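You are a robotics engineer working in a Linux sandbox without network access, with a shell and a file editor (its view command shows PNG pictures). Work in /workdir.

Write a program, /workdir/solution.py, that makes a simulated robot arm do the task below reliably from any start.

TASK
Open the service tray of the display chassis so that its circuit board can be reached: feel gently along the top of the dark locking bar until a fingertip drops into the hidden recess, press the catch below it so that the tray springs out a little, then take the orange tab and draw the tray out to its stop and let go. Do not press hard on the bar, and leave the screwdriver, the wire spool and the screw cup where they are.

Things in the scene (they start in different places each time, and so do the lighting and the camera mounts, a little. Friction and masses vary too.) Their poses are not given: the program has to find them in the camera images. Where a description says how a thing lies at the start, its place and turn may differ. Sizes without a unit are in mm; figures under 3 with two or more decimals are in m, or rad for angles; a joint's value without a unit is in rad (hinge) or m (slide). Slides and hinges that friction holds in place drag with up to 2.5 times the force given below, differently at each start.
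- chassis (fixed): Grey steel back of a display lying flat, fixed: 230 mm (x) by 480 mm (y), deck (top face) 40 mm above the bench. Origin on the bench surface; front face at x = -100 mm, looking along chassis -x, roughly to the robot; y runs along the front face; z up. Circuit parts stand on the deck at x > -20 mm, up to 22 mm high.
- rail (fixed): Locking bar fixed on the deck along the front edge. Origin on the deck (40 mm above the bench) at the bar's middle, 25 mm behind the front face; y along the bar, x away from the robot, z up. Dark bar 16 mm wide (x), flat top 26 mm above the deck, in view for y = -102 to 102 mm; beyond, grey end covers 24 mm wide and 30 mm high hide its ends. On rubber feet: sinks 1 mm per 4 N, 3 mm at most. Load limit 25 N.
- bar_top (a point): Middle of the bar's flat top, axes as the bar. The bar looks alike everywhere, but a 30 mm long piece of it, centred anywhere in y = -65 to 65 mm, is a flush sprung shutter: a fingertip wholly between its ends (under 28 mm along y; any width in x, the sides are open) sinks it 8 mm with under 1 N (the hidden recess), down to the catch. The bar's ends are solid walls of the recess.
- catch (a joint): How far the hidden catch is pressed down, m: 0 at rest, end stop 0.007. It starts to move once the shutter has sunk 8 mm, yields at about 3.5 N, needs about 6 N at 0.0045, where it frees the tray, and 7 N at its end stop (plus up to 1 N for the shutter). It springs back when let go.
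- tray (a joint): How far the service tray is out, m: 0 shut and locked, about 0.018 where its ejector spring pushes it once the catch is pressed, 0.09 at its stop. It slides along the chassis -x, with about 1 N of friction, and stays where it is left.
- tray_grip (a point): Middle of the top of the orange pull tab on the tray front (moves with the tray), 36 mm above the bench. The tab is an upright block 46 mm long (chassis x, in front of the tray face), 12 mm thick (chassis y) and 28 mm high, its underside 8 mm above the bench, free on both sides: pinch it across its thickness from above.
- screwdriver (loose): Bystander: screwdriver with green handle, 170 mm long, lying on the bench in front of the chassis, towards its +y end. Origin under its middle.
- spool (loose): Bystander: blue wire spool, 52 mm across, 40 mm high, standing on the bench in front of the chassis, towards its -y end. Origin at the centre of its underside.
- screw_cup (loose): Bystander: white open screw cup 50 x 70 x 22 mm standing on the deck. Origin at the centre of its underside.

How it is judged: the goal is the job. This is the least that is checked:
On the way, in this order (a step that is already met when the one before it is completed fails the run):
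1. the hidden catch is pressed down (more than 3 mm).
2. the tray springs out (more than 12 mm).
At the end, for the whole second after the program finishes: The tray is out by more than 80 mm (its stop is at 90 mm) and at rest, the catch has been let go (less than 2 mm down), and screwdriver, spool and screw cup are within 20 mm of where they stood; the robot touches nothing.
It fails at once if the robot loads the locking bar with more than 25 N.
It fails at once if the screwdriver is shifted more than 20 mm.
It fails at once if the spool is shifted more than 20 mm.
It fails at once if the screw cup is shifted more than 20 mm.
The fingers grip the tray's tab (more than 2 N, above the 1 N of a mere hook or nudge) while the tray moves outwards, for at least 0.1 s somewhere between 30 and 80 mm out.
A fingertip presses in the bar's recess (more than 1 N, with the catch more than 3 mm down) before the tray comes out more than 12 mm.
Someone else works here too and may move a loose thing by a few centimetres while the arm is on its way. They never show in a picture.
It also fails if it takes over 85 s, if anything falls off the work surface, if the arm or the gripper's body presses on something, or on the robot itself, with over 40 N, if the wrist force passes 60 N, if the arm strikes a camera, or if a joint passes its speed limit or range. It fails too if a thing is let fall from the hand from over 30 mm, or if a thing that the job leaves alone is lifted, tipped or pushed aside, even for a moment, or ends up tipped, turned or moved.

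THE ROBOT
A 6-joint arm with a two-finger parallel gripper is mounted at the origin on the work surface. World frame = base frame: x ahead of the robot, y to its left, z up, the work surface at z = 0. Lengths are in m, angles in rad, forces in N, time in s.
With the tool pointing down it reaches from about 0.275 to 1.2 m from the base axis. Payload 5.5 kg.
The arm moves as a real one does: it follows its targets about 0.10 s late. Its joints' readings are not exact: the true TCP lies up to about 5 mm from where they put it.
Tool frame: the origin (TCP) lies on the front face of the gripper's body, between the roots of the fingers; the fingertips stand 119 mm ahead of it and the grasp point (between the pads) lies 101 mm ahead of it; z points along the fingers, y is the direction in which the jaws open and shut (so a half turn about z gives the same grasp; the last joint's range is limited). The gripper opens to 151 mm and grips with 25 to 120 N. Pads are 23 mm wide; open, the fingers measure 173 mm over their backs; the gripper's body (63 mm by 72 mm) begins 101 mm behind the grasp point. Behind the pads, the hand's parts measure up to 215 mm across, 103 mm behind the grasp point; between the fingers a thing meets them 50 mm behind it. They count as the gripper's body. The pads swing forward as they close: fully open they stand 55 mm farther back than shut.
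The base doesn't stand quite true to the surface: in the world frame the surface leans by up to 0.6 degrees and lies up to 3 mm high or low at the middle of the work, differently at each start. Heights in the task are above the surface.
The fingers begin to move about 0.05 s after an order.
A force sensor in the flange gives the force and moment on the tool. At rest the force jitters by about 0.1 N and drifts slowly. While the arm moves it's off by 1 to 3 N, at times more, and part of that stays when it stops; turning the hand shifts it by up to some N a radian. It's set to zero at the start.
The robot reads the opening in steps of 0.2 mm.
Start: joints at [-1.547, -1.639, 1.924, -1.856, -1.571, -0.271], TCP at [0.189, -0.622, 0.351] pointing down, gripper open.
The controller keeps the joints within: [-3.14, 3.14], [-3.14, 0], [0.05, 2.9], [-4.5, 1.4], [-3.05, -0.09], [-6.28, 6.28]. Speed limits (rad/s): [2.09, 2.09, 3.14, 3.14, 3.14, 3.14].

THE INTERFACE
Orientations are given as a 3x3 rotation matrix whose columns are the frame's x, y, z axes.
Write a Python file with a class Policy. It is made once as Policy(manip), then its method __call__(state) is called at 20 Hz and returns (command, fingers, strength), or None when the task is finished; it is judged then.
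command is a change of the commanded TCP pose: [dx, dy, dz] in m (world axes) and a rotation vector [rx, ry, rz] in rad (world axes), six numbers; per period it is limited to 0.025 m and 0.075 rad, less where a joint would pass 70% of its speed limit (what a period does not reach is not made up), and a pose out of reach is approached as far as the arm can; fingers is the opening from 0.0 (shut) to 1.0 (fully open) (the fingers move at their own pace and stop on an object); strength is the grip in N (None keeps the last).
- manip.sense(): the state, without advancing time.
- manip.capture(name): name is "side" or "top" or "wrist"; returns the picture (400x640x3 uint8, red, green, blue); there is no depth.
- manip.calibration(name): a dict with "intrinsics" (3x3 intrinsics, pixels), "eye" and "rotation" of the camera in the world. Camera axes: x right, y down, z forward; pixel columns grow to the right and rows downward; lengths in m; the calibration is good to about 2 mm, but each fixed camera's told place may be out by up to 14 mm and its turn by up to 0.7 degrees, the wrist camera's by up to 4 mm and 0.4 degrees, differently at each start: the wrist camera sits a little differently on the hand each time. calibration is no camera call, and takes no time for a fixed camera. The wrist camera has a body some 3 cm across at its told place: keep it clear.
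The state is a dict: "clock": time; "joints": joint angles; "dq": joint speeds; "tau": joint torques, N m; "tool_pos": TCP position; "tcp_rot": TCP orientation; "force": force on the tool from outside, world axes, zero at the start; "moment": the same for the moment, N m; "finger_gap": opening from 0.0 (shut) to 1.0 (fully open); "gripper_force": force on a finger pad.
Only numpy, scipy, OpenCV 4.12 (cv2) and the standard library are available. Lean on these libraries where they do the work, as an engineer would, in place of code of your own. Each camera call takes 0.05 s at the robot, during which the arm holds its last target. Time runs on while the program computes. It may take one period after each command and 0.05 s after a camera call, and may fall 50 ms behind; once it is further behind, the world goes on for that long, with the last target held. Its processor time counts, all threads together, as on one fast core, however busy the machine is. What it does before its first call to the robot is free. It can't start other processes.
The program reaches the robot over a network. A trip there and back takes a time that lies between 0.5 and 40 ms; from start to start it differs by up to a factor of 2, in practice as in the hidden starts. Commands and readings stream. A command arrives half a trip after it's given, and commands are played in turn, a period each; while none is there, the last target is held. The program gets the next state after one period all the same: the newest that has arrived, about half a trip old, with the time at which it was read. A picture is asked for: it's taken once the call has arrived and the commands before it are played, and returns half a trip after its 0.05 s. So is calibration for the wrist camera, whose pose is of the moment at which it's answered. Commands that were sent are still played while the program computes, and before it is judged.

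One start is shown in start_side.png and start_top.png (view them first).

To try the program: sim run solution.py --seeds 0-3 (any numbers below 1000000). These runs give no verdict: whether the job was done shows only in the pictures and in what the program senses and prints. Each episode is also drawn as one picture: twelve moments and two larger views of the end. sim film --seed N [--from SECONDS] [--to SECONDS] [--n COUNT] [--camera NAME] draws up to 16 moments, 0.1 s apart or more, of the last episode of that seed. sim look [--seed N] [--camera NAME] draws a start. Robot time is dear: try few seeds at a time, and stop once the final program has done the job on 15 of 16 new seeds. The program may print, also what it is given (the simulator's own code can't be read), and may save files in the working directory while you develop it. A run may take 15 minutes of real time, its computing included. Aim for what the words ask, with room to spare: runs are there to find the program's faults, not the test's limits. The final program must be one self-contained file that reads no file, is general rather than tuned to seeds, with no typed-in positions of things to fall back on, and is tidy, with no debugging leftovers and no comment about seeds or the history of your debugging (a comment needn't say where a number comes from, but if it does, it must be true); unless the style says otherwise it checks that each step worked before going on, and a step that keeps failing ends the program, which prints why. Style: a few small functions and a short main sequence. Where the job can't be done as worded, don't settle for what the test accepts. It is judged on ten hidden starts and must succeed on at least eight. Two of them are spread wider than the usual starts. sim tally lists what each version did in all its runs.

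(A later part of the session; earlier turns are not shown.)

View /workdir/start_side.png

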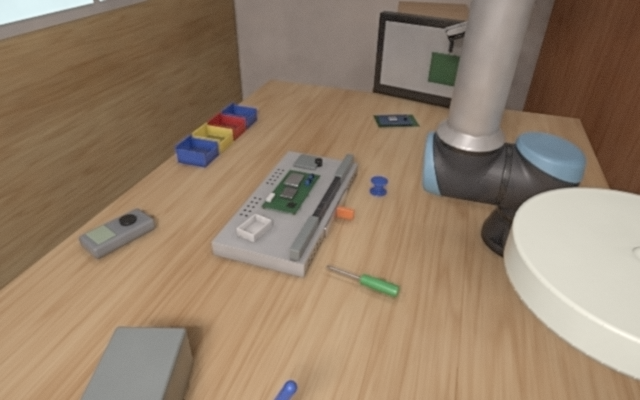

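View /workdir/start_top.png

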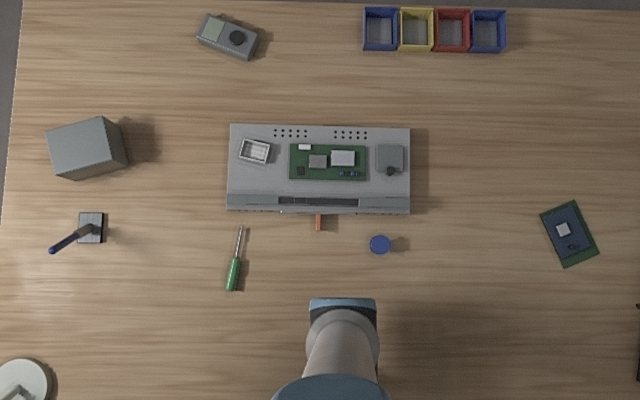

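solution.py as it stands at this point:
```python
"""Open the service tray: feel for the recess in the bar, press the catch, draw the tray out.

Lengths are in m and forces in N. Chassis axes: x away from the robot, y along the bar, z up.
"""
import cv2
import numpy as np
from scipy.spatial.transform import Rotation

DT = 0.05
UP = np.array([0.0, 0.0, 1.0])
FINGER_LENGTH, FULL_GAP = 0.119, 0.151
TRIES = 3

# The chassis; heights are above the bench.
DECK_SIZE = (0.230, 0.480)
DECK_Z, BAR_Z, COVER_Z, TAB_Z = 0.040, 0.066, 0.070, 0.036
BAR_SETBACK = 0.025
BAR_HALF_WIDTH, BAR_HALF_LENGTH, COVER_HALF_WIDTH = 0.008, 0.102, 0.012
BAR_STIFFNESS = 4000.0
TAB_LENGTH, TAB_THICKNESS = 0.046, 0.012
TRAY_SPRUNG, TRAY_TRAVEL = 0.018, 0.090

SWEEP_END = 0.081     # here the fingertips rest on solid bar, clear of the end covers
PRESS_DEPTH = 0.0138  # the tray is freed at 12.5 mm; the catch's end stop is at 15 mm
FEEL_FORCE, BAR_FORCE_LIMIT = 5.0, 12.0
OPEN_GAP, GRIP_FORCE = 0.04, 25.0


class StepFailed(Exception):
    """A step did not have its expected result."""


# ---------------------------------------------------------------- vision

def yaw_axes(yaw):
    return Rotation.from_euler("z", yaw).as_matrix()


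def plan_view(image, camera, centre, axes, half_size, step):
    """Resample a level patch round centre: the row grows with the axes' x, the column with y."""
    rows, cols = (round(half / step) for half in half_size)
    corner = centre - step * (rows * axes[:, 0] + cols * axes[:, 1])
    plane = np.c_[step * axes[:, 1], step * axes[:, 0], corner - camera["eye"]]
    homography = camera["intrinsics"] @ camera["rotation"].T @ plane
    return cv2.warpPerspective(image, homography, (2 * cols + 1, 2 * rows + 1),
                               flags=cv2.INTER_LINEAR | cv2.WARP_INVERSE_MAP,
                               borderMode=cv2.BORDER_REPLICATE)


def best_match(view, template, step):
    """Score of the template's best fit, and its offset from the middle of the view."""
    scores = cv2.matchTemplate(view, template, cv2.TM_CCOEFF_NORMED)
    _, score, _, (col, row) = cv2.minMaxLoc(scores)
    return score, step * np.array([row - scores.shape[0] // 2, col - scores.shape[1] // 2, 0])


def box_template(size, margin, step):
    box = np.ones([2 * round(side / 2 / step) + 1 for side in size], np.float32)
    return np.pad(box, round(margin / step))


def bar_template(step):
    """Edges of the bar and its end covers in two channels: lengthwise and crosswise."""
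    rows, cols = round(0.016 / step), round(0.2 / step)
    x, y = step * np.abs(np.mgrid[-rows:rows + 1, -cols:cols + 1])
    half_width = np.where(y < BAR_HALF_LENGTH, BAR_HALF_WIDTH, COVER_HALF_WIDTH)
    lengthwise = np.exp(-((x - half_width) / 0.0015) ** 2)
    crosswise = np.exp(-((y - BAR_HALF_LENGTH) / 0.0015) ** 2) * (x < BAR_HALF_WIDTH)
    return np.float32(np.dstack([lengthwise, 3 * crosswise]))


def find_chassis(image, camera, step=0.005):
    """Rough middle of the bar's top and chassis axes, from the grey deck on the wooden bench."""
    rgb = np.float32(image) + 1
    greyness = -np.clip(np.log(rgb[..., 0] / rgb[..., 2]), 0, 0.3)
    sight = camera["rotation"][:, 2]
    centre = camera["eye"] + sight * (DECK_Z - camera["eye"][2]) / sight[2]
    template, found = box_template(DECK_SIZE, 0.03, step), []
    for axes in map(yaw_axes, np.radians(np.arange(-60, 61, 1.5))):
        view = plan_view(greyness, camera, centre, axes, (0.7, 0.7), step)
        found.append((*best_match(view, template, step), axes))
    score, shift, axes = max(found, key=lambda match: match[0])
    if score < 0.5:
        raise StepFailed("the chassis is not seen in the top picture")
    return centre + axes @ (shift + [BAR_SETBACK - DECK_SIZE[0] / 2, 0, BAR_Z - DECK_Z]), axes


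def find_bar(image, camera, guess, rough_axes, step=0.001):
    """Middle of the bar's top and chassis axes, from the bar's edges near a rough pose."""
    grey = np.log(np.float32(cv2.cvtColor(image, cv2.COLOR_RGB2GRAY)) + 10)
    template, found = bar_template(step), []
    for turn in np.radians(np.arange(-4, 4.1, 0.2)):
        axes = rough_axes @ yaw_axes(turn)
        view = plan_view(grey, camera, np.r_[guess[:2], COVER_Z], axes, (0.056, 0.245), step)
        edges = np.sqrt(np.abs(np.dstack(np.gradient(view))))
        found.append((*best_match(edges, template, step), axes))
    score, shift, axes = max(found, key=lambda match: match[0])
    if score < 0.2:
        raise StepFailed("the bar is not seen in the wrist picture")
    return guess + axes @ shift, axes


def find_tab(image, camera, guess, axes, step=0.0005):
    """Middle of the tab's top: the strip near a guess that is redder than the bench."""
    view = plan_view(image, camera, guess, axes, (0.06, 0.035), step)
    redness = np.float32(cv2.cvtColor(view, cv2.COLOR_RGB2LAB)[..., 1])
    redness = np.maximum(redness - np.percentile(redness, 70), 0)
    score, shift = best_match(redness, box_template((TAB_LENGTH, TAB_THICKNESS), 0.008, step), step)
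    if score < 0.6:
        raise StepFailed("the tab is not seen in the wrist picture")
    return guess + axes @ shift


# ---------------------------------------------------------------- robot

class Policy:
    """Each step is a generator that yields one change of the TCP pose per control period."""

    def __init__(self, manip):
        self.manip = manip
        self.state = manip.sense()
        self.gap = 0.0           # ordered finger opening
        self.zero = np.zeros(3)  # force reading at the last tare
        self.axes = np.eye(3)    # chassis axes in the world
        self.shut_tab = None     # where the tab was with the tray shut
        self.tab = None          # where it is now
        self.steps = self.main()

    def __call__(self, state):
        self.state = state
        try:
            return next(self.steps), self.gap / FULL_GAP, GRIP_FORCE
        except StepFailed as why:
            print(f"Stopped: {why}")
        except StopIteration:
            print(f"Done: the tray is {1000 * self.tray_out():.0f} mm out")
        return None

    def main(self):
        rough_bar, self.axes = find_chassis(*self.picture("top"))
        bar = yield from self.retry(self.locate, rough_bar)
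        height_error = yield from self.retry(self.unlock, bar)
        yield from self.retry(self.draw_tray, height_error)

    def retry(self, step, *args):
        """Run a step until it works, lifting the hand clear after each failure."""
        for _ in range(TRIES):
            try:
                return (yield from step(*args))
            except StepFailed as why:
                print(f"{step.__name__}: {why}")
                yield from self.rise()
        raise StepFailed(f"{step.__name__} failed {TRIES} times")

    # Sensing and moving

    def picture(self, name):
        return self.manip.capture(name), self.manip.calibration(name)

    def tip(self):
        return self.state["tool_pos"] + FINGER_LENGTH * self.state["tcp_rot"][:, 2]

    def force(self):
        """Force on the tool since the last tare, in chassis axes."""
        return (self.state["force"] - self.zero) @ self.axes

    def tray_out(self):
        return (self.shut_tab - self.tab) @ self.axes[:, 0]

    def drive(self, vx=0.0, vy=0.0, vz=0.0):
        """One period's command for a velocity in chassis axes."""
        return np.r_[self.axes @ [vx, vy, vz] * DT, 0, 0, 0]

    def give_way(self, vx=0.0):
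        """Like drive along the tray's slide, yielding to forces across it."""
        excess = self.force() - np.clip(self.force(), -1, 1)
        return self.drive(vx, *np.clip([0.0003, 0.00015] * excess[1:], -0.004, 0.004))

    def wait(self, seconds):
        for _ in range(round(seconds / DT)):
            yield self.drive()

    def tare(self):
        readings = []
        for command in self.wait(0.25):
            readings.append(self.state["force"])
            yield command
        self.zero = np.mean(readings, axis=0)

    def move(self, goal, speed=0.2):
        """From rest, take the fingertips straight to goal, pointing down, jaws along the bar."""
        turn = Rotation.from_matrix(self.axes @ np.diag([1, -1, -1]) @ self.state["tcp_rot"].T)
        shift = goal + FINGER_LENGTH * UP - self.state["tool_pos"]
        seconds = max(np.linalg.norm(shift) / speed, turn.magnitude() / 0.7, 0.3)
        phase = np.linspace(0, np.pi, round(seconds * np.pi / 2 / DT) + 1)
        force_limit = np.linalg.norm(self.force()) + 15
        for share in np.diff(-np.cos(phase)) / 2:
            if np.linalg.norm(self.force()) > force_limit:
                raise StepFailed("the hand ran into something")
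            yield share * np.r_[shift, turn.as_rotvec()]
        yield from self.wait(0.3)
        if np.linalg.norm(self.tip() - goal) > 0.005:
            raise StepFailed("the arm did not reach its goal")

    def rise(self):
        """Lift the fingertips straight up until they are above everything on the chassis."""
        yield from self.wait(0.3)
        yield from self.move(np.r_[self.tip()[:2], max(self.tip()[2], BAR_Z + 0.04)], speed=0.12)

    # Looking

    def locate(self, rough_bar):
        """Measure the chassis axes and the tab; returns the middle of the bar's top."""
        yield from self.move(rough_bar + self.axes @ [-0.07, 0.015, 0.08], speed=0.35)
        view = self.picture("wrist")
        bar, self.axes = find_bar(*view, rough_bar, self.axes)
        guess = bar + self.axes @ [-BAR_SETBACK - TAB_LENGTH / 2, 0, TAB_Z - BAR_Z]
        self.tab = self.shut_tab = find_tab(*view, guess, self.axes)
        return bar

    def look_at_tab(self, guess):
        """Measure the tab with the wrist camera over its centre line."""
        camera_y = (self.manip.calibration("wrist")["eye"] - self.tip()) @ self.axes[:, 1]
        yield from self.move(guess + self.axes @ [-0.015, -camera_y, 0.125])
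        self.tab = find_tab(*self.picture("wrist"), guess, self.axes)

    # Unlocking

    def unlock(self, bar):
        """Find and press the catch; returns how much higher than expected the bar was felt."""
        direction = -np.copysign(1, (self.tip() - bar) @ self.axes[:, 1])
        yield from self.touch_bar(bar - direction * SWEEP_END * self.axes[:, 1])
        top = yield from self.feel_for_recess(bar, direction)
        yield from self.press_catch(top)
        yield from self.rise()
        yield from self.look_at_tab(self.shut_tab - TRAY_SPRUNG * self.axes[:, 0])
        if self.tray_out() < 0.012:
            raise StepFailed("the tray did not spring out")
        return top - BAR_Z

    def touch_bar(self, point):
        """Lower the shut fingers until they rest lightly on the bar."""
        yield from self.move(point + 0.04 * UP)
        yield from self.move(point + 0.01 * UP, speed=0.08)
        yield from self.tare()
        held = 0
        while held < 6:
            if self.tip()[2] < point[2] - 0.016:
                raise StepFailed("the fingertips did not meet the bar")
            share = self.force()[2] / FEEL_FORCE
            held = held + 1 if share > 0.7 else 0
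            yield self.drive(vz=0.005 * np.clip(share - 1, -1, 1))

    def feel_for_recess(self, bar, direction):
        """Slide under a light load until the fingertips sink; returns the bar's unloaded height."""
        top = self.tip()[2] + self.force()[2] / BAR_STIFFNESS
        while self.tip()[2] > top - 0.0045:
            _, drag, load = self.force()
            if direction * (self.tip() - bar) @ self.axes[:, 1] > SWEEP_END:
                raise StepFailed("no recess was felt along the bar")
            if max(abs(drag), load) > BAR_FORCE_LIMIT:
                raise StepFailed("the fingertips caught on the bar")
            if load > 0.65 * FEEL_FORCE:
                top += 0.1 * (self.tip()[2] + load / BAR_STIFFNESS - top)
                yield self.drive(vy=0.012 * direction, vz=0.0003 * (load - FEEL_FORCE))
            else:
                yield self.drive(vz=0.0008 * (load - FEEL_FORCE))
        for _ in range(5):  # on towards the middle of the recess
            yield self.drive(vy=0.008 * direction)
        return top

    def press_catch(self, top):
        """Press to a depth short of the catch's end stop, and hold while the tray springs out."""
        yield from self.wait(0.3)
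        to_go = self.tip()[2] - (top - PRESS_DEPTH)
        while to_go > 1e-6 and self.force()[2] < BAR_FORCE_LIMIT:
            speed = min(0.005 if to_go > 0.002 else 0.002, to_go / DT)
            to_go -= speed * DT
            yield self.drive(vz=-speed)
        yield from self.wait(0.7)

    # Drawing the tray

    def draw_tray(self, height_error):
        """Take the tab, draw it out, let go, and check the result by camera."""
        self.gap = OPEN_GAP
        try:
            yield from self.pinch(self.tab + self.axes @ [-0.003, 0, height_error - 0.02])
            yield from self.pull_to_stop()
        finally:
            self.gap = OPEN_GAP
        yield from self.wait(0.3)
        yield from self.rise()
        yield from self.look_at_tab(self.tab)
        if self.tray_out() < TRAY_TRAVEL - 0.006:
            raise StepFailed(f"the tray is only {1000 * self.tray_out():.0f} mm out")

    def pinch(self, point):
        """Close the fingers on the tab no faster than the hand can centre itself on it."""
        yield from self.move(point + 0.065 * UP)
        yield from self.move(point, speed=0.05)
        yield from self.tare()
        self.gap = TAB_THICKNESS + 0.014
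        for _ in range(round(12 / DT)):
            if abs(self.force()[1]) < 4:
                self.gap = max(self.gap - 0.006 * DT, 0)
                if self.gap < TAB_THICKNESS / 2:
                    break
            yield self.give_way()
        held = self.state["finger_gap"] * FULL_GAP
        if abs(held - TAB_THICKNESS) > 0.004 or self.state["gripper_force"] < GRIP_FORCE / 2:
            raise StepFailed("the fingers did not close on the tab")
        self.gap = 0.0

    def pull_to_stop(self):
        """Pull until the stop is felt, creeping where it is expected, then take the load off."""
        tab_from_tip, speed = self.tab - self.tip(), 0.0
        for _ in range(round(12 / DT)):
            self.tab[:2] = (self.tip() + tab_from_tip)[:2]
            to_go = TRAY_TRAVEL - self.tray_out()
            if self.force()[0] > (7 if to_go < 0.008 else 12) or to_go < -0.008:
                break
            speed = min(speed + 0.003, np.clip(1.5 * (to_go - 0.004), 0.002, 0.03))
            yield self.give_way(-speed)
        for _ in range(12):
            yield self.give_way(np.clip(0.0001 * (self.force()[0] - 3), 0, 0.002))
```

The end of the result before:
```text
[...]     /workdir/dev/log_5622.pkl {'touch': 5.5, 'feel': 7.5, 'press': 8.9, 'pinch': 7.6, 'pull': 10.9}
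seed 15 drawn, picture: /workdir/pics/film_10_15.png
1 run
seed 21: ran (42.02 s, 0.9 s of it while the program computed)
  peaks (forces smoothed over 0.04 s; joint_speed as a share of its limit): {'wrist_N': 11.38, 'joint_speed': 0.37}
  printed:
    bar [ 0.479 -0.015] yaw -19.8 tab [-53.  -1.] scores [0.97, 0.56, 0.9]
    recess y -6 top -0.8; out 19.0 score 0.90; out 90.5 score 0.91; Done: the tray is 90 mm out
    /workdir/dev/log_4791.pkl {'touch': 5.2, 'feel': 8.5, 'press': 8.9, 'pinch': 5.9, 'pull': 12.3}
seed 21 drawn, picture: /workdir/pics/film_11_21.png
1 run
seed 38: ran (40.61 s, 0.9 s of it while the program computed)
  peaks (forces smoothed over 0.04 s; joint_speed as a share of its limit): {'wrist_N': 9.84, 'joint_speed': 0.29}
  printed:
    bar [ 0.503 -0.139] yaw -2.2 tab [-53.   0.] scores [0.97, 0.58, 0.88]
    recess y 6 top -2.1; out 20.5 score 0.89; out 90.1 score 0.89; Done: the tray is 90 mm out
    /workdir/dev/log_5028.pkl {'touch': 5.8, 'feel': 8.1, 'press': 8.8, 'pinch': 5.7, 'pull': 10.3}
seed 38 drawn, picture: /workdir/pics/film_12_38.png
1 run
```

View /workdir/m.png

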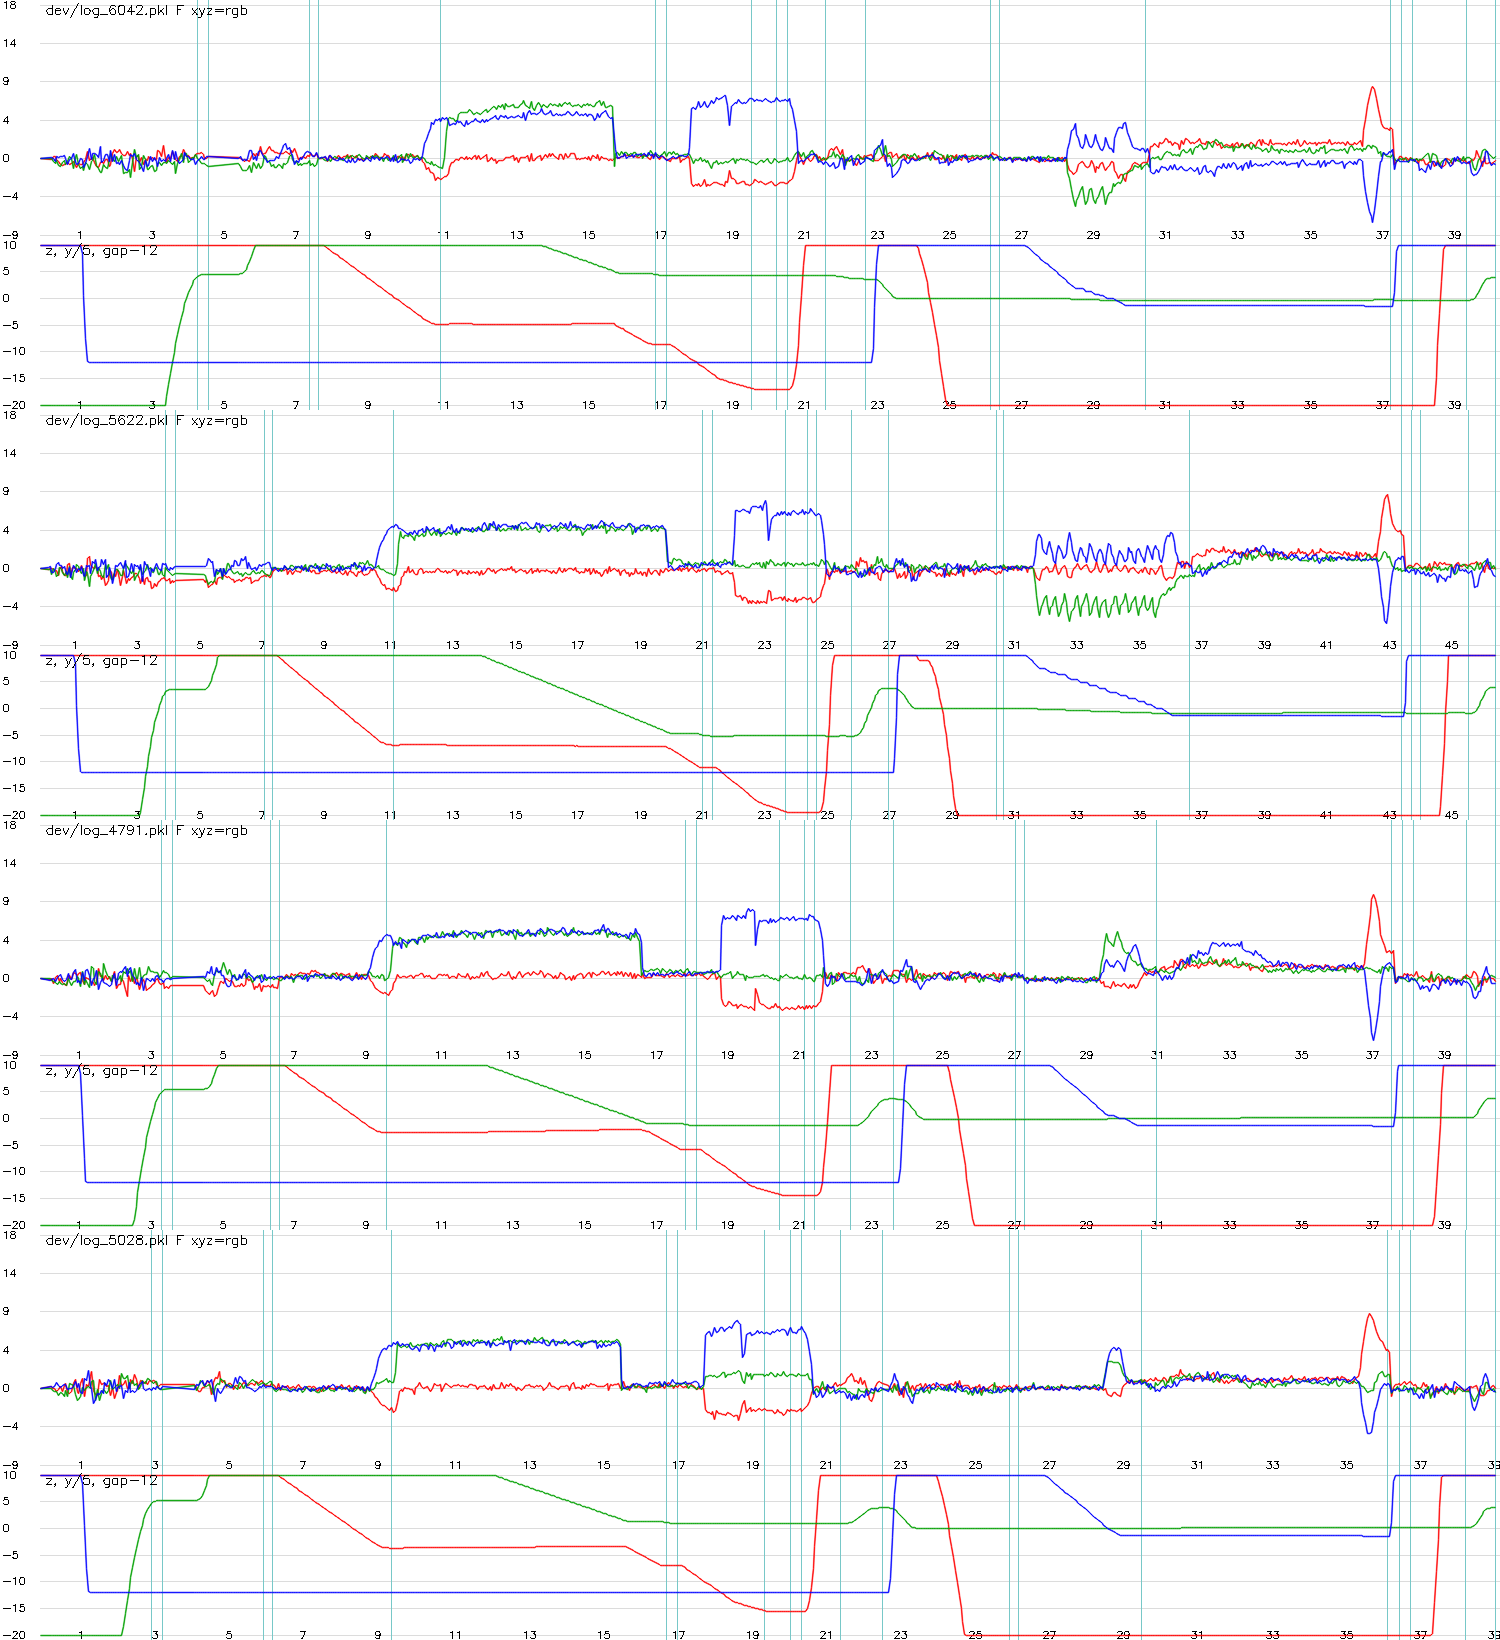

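```bash
cd /workdir; python3 - <<'E'
s=open('solution.py').read()
s=s.replace("TAB_THICKNESS + 0.014","TAB_THICKNESS + 0.018").replace("""        for _ in range(round(12 / DT)):
            if abs""","""        for _ in range(round(15 / DT)):
            if abs""").replace("self.tab[:2] = (self.tip() + tab_from_tip)[:2]","self.tab = np.r_[(self.tip() + tab_from_tip)[:2], TAB_Z]")
open('solution.py','w').write(s)
E
sim run solution.py --seeds 500-507
```

```text
seed 500: ran (45.57 s, 1.03 s of it while the program computed)
  peaks (forces smoothed over 0.04 s; joint_speed as a share of its limit): {'wrist_N': 12.07, 'joint_speed': 0.35}
  printed:
    Done: the tray is 90 mm out
seed 501: ran (39.84 s, 0.91 s of it while the program computed)
  peaks (forces smoothed over 0.04 s; joint_speed as a share of its limit): {'wrist_N': 10.53, 'joint_speed': 0.36}
  printed:
    Done: the tray is 90 mm out
seed 502: ran (39.05 s, 0.9 s of it while the program computed)
  peaks (forces smoothed over 0.04 s; joint_speed as a share of its limit): {'wrist_N': 11.58, 'joint_speed': 0.34}
  printed:
    Done: the tray is 90 mm out
seed 503: ran (44.2 s, 0.9 s of it while the program computed)
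  peaks (forces smoothed over 0.04 s; joint_speed as a share of its limit): {'wrist_N': 12.19, 'joint_speed': 0.35}
  printed:
    Done: the tray is 90 mm out
seed 504: ran (47.41 s, 0.89 s of it while the program computed)
  peaks (forces smoothed over 0.04 s; joint_speed as a share of its limit): {'wrist_N': 11.24, 'joint_speed': 0.33}
  printed:
    Done: the tray is 90 mm out
seed 505: ran (45.47 s, 0.83 s of it while the program computed)
  peaks (forces smoothed over 0.04 s; joint_speed as a share of its limit): {'wrist_N': 9.69, 'joint_speed': 0.27}
  printed:
    Done: the tray is 90 mm out
seed 506: ran (46.21 s, 0.94 s of it while the program computed)
  peaks (forces smoothed over 0.04 s; joint_speed as a share of its limit): {'wrist_N': 9.72, 'joint_speed': 0.34}
  printed:
    Done: the tray is 90 mm out
seed 507: ran (37.3 s, 0.92 s of it while the program computed)
  peaks (forces smoothed over 0.04 s; joint_speed as a share of its limit): {'wrist_N': 10.21, 'joint_speed': 0.28}
  printed:
    Done: the tray is 90 mm out
seed 500 drawn, picture: /workdir/pics/film_20_500.png
seed 501 drawn, picture: /workdir/pics/film_20_501.png
seed 502 drawn, picture: /workdir/pics/film_20_502.png
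seed 503 drawn, picture: /workdir/pics/film_20_503.png
seed 504 drawn, picture: /workdir/pics/film_20_504.png
seed 505 drawn, picture: /workdir/pics/film_20_505.png
seed 506 drawn, picture: /workdir/pics/film_20_506.png
seed 507 drawn, picture: /workdir/pics/film_20_507.png
8 run
```

```bash
cd /workdir; sim run solution.py --seeds 508-515 | grep -v drawn; python3 -c "
import cv2,numpy as np,glob
I=[cv2.resize(cv2.imread(glob.glob(f'pics/film_*_{s}.png')[0])[675:,:600],(480,360),interpolation=cv2.INTER_AREA) for s in range(500,516)]
cv2.imwrite('m.png',np.vstack([np.hstack(I[i:i+4]) for i in range(0,16,4)]))"; sim tally
```

View /workdir/m.png

```text
seed 508: ran (49.43 s, 0.86 s of it while the program computed)
  peaks (forces smoothed over 0.04 s; joint_speed as a share of its limit): {'wrist_N': 10.58, 'joint_speed': 0.35}
  printed:
    Done: the tray is 90 mm out
seed 509: ran (39.43 s, 0.9 s of it while the program computed)
  peaks (forces smoothed over 0.04 s; joint_speed as a share of its limit): {'wrist_N': 9.7, 'joint_speed': 0.32}
  printed:
    Done: the tray is 90 mm out
seed 510: ran (47.12 s, 0.87 s of it while the program computed)
  peaks (forces smoothed over 0.04 s; joint_speed as a share of its limit): {'wrist_N': 11.3, 'joint_speed': 0.37}
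  printed:
    Done: the tray is 90 mm out
seed 511: ran (47.01 s, 0.92 s of it while the program computed)
  peaks (forces smoothed over 0.04 s; joint_speed as a share of its limit): {'wrist_N': 9.32, 'joint_speed': 0.2}
  printed:
    Done: the tray is 90 mm out
seed 512: ran (44.34 s, 0.88 s of it while the program computed)
  peaks (forces smoothed over 0.04 s; joint_speed as a share of its limit): {'wrist_N': 11.2, 'joint_speed': 0.43}
  printed:
    Done: the tray is 90 mm out
seed 513: ran (45.88 s, 0.88 s of it while the program computed)
  peaks (forces smoothed over 0.04 s; joint_speed as a share of its limit): {'wrist_N': 10.26, 'joint_speed': 0.31}
  printed:
    Done: the tray is 89 mm out
seed 514: ran (45.46 s, 0.97 s of it while the program computed)
  peaks (forces smoothed over 0.04 s; joint_speed as a share of its limit): {'wrist_N': 11.67, 'joint_speed': 0.36}
  printed:
    Done: the tray is 90 mm out
seed 515: ran (47.34 s, 0.89 s of it while the program computed)
  peaks (forces smoothed over 0.04 s; joint_speed as a share of its limit): {'wrist_N': 10.91, 'joint_speed': 0.32}
  printed:
    Done: the tray is 90 mm out
8 run
version 1, dev/p0.py: 1 runs, on seeds 1; peak wrist force 0 N, highest fall 0 mm, largest shift of a thing to be left alone 0 mm
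version 2, dev/p1.py: 3 runs, on seeds 1-3; peak wrist force 2 N, highest fall 0 mm, largest shift of a thing to be left alone 0 mm
version 3, dev/t.py: 2 runs, on seeds 1-2; peak wrist force 22 N, highest fall 0 mm, largest shift of a thing to be left alone 0 mm
version 4, dev/t.py: 2 runs, on seeds 1-2; peak wrist force 20 N, highest fall 0 mm, largest shift of a thing to be left alone 0 mm
version 5, dev/t.py: 4 runs, on seeds 12,15,21,38; peak wrist force 11 N, highest fall 0 mm, largest shift of a thing to be left alone 0 mm
version 6, solution.py as it stands: 16 runs, on seeds 500-515; peak wrist force 12 N, highest fall 0 mm, largest shift of a thing to be left alone 0 mm
```

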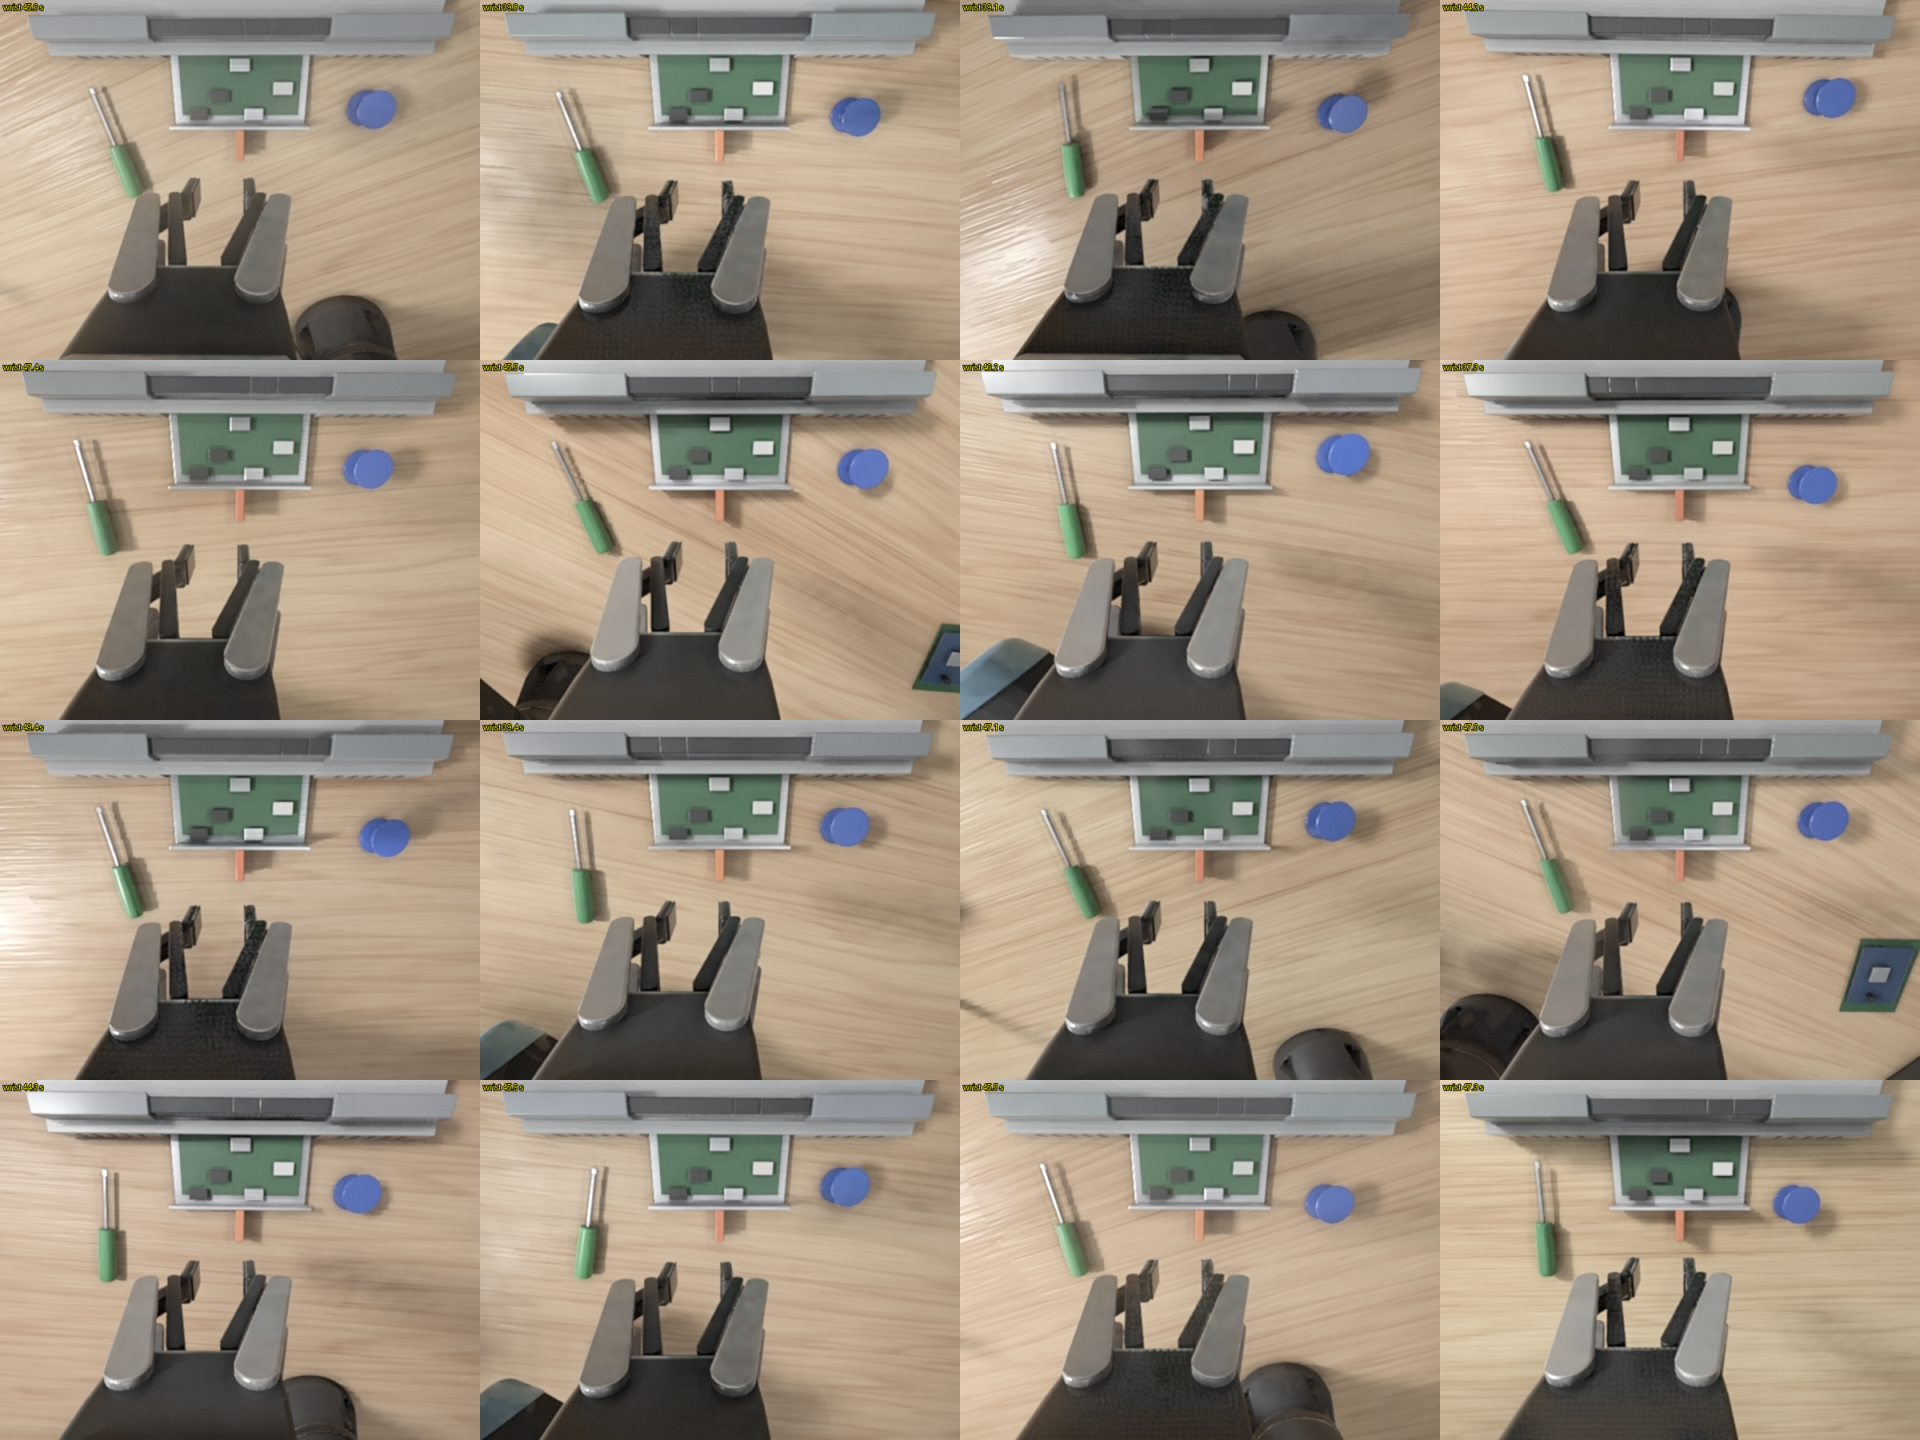

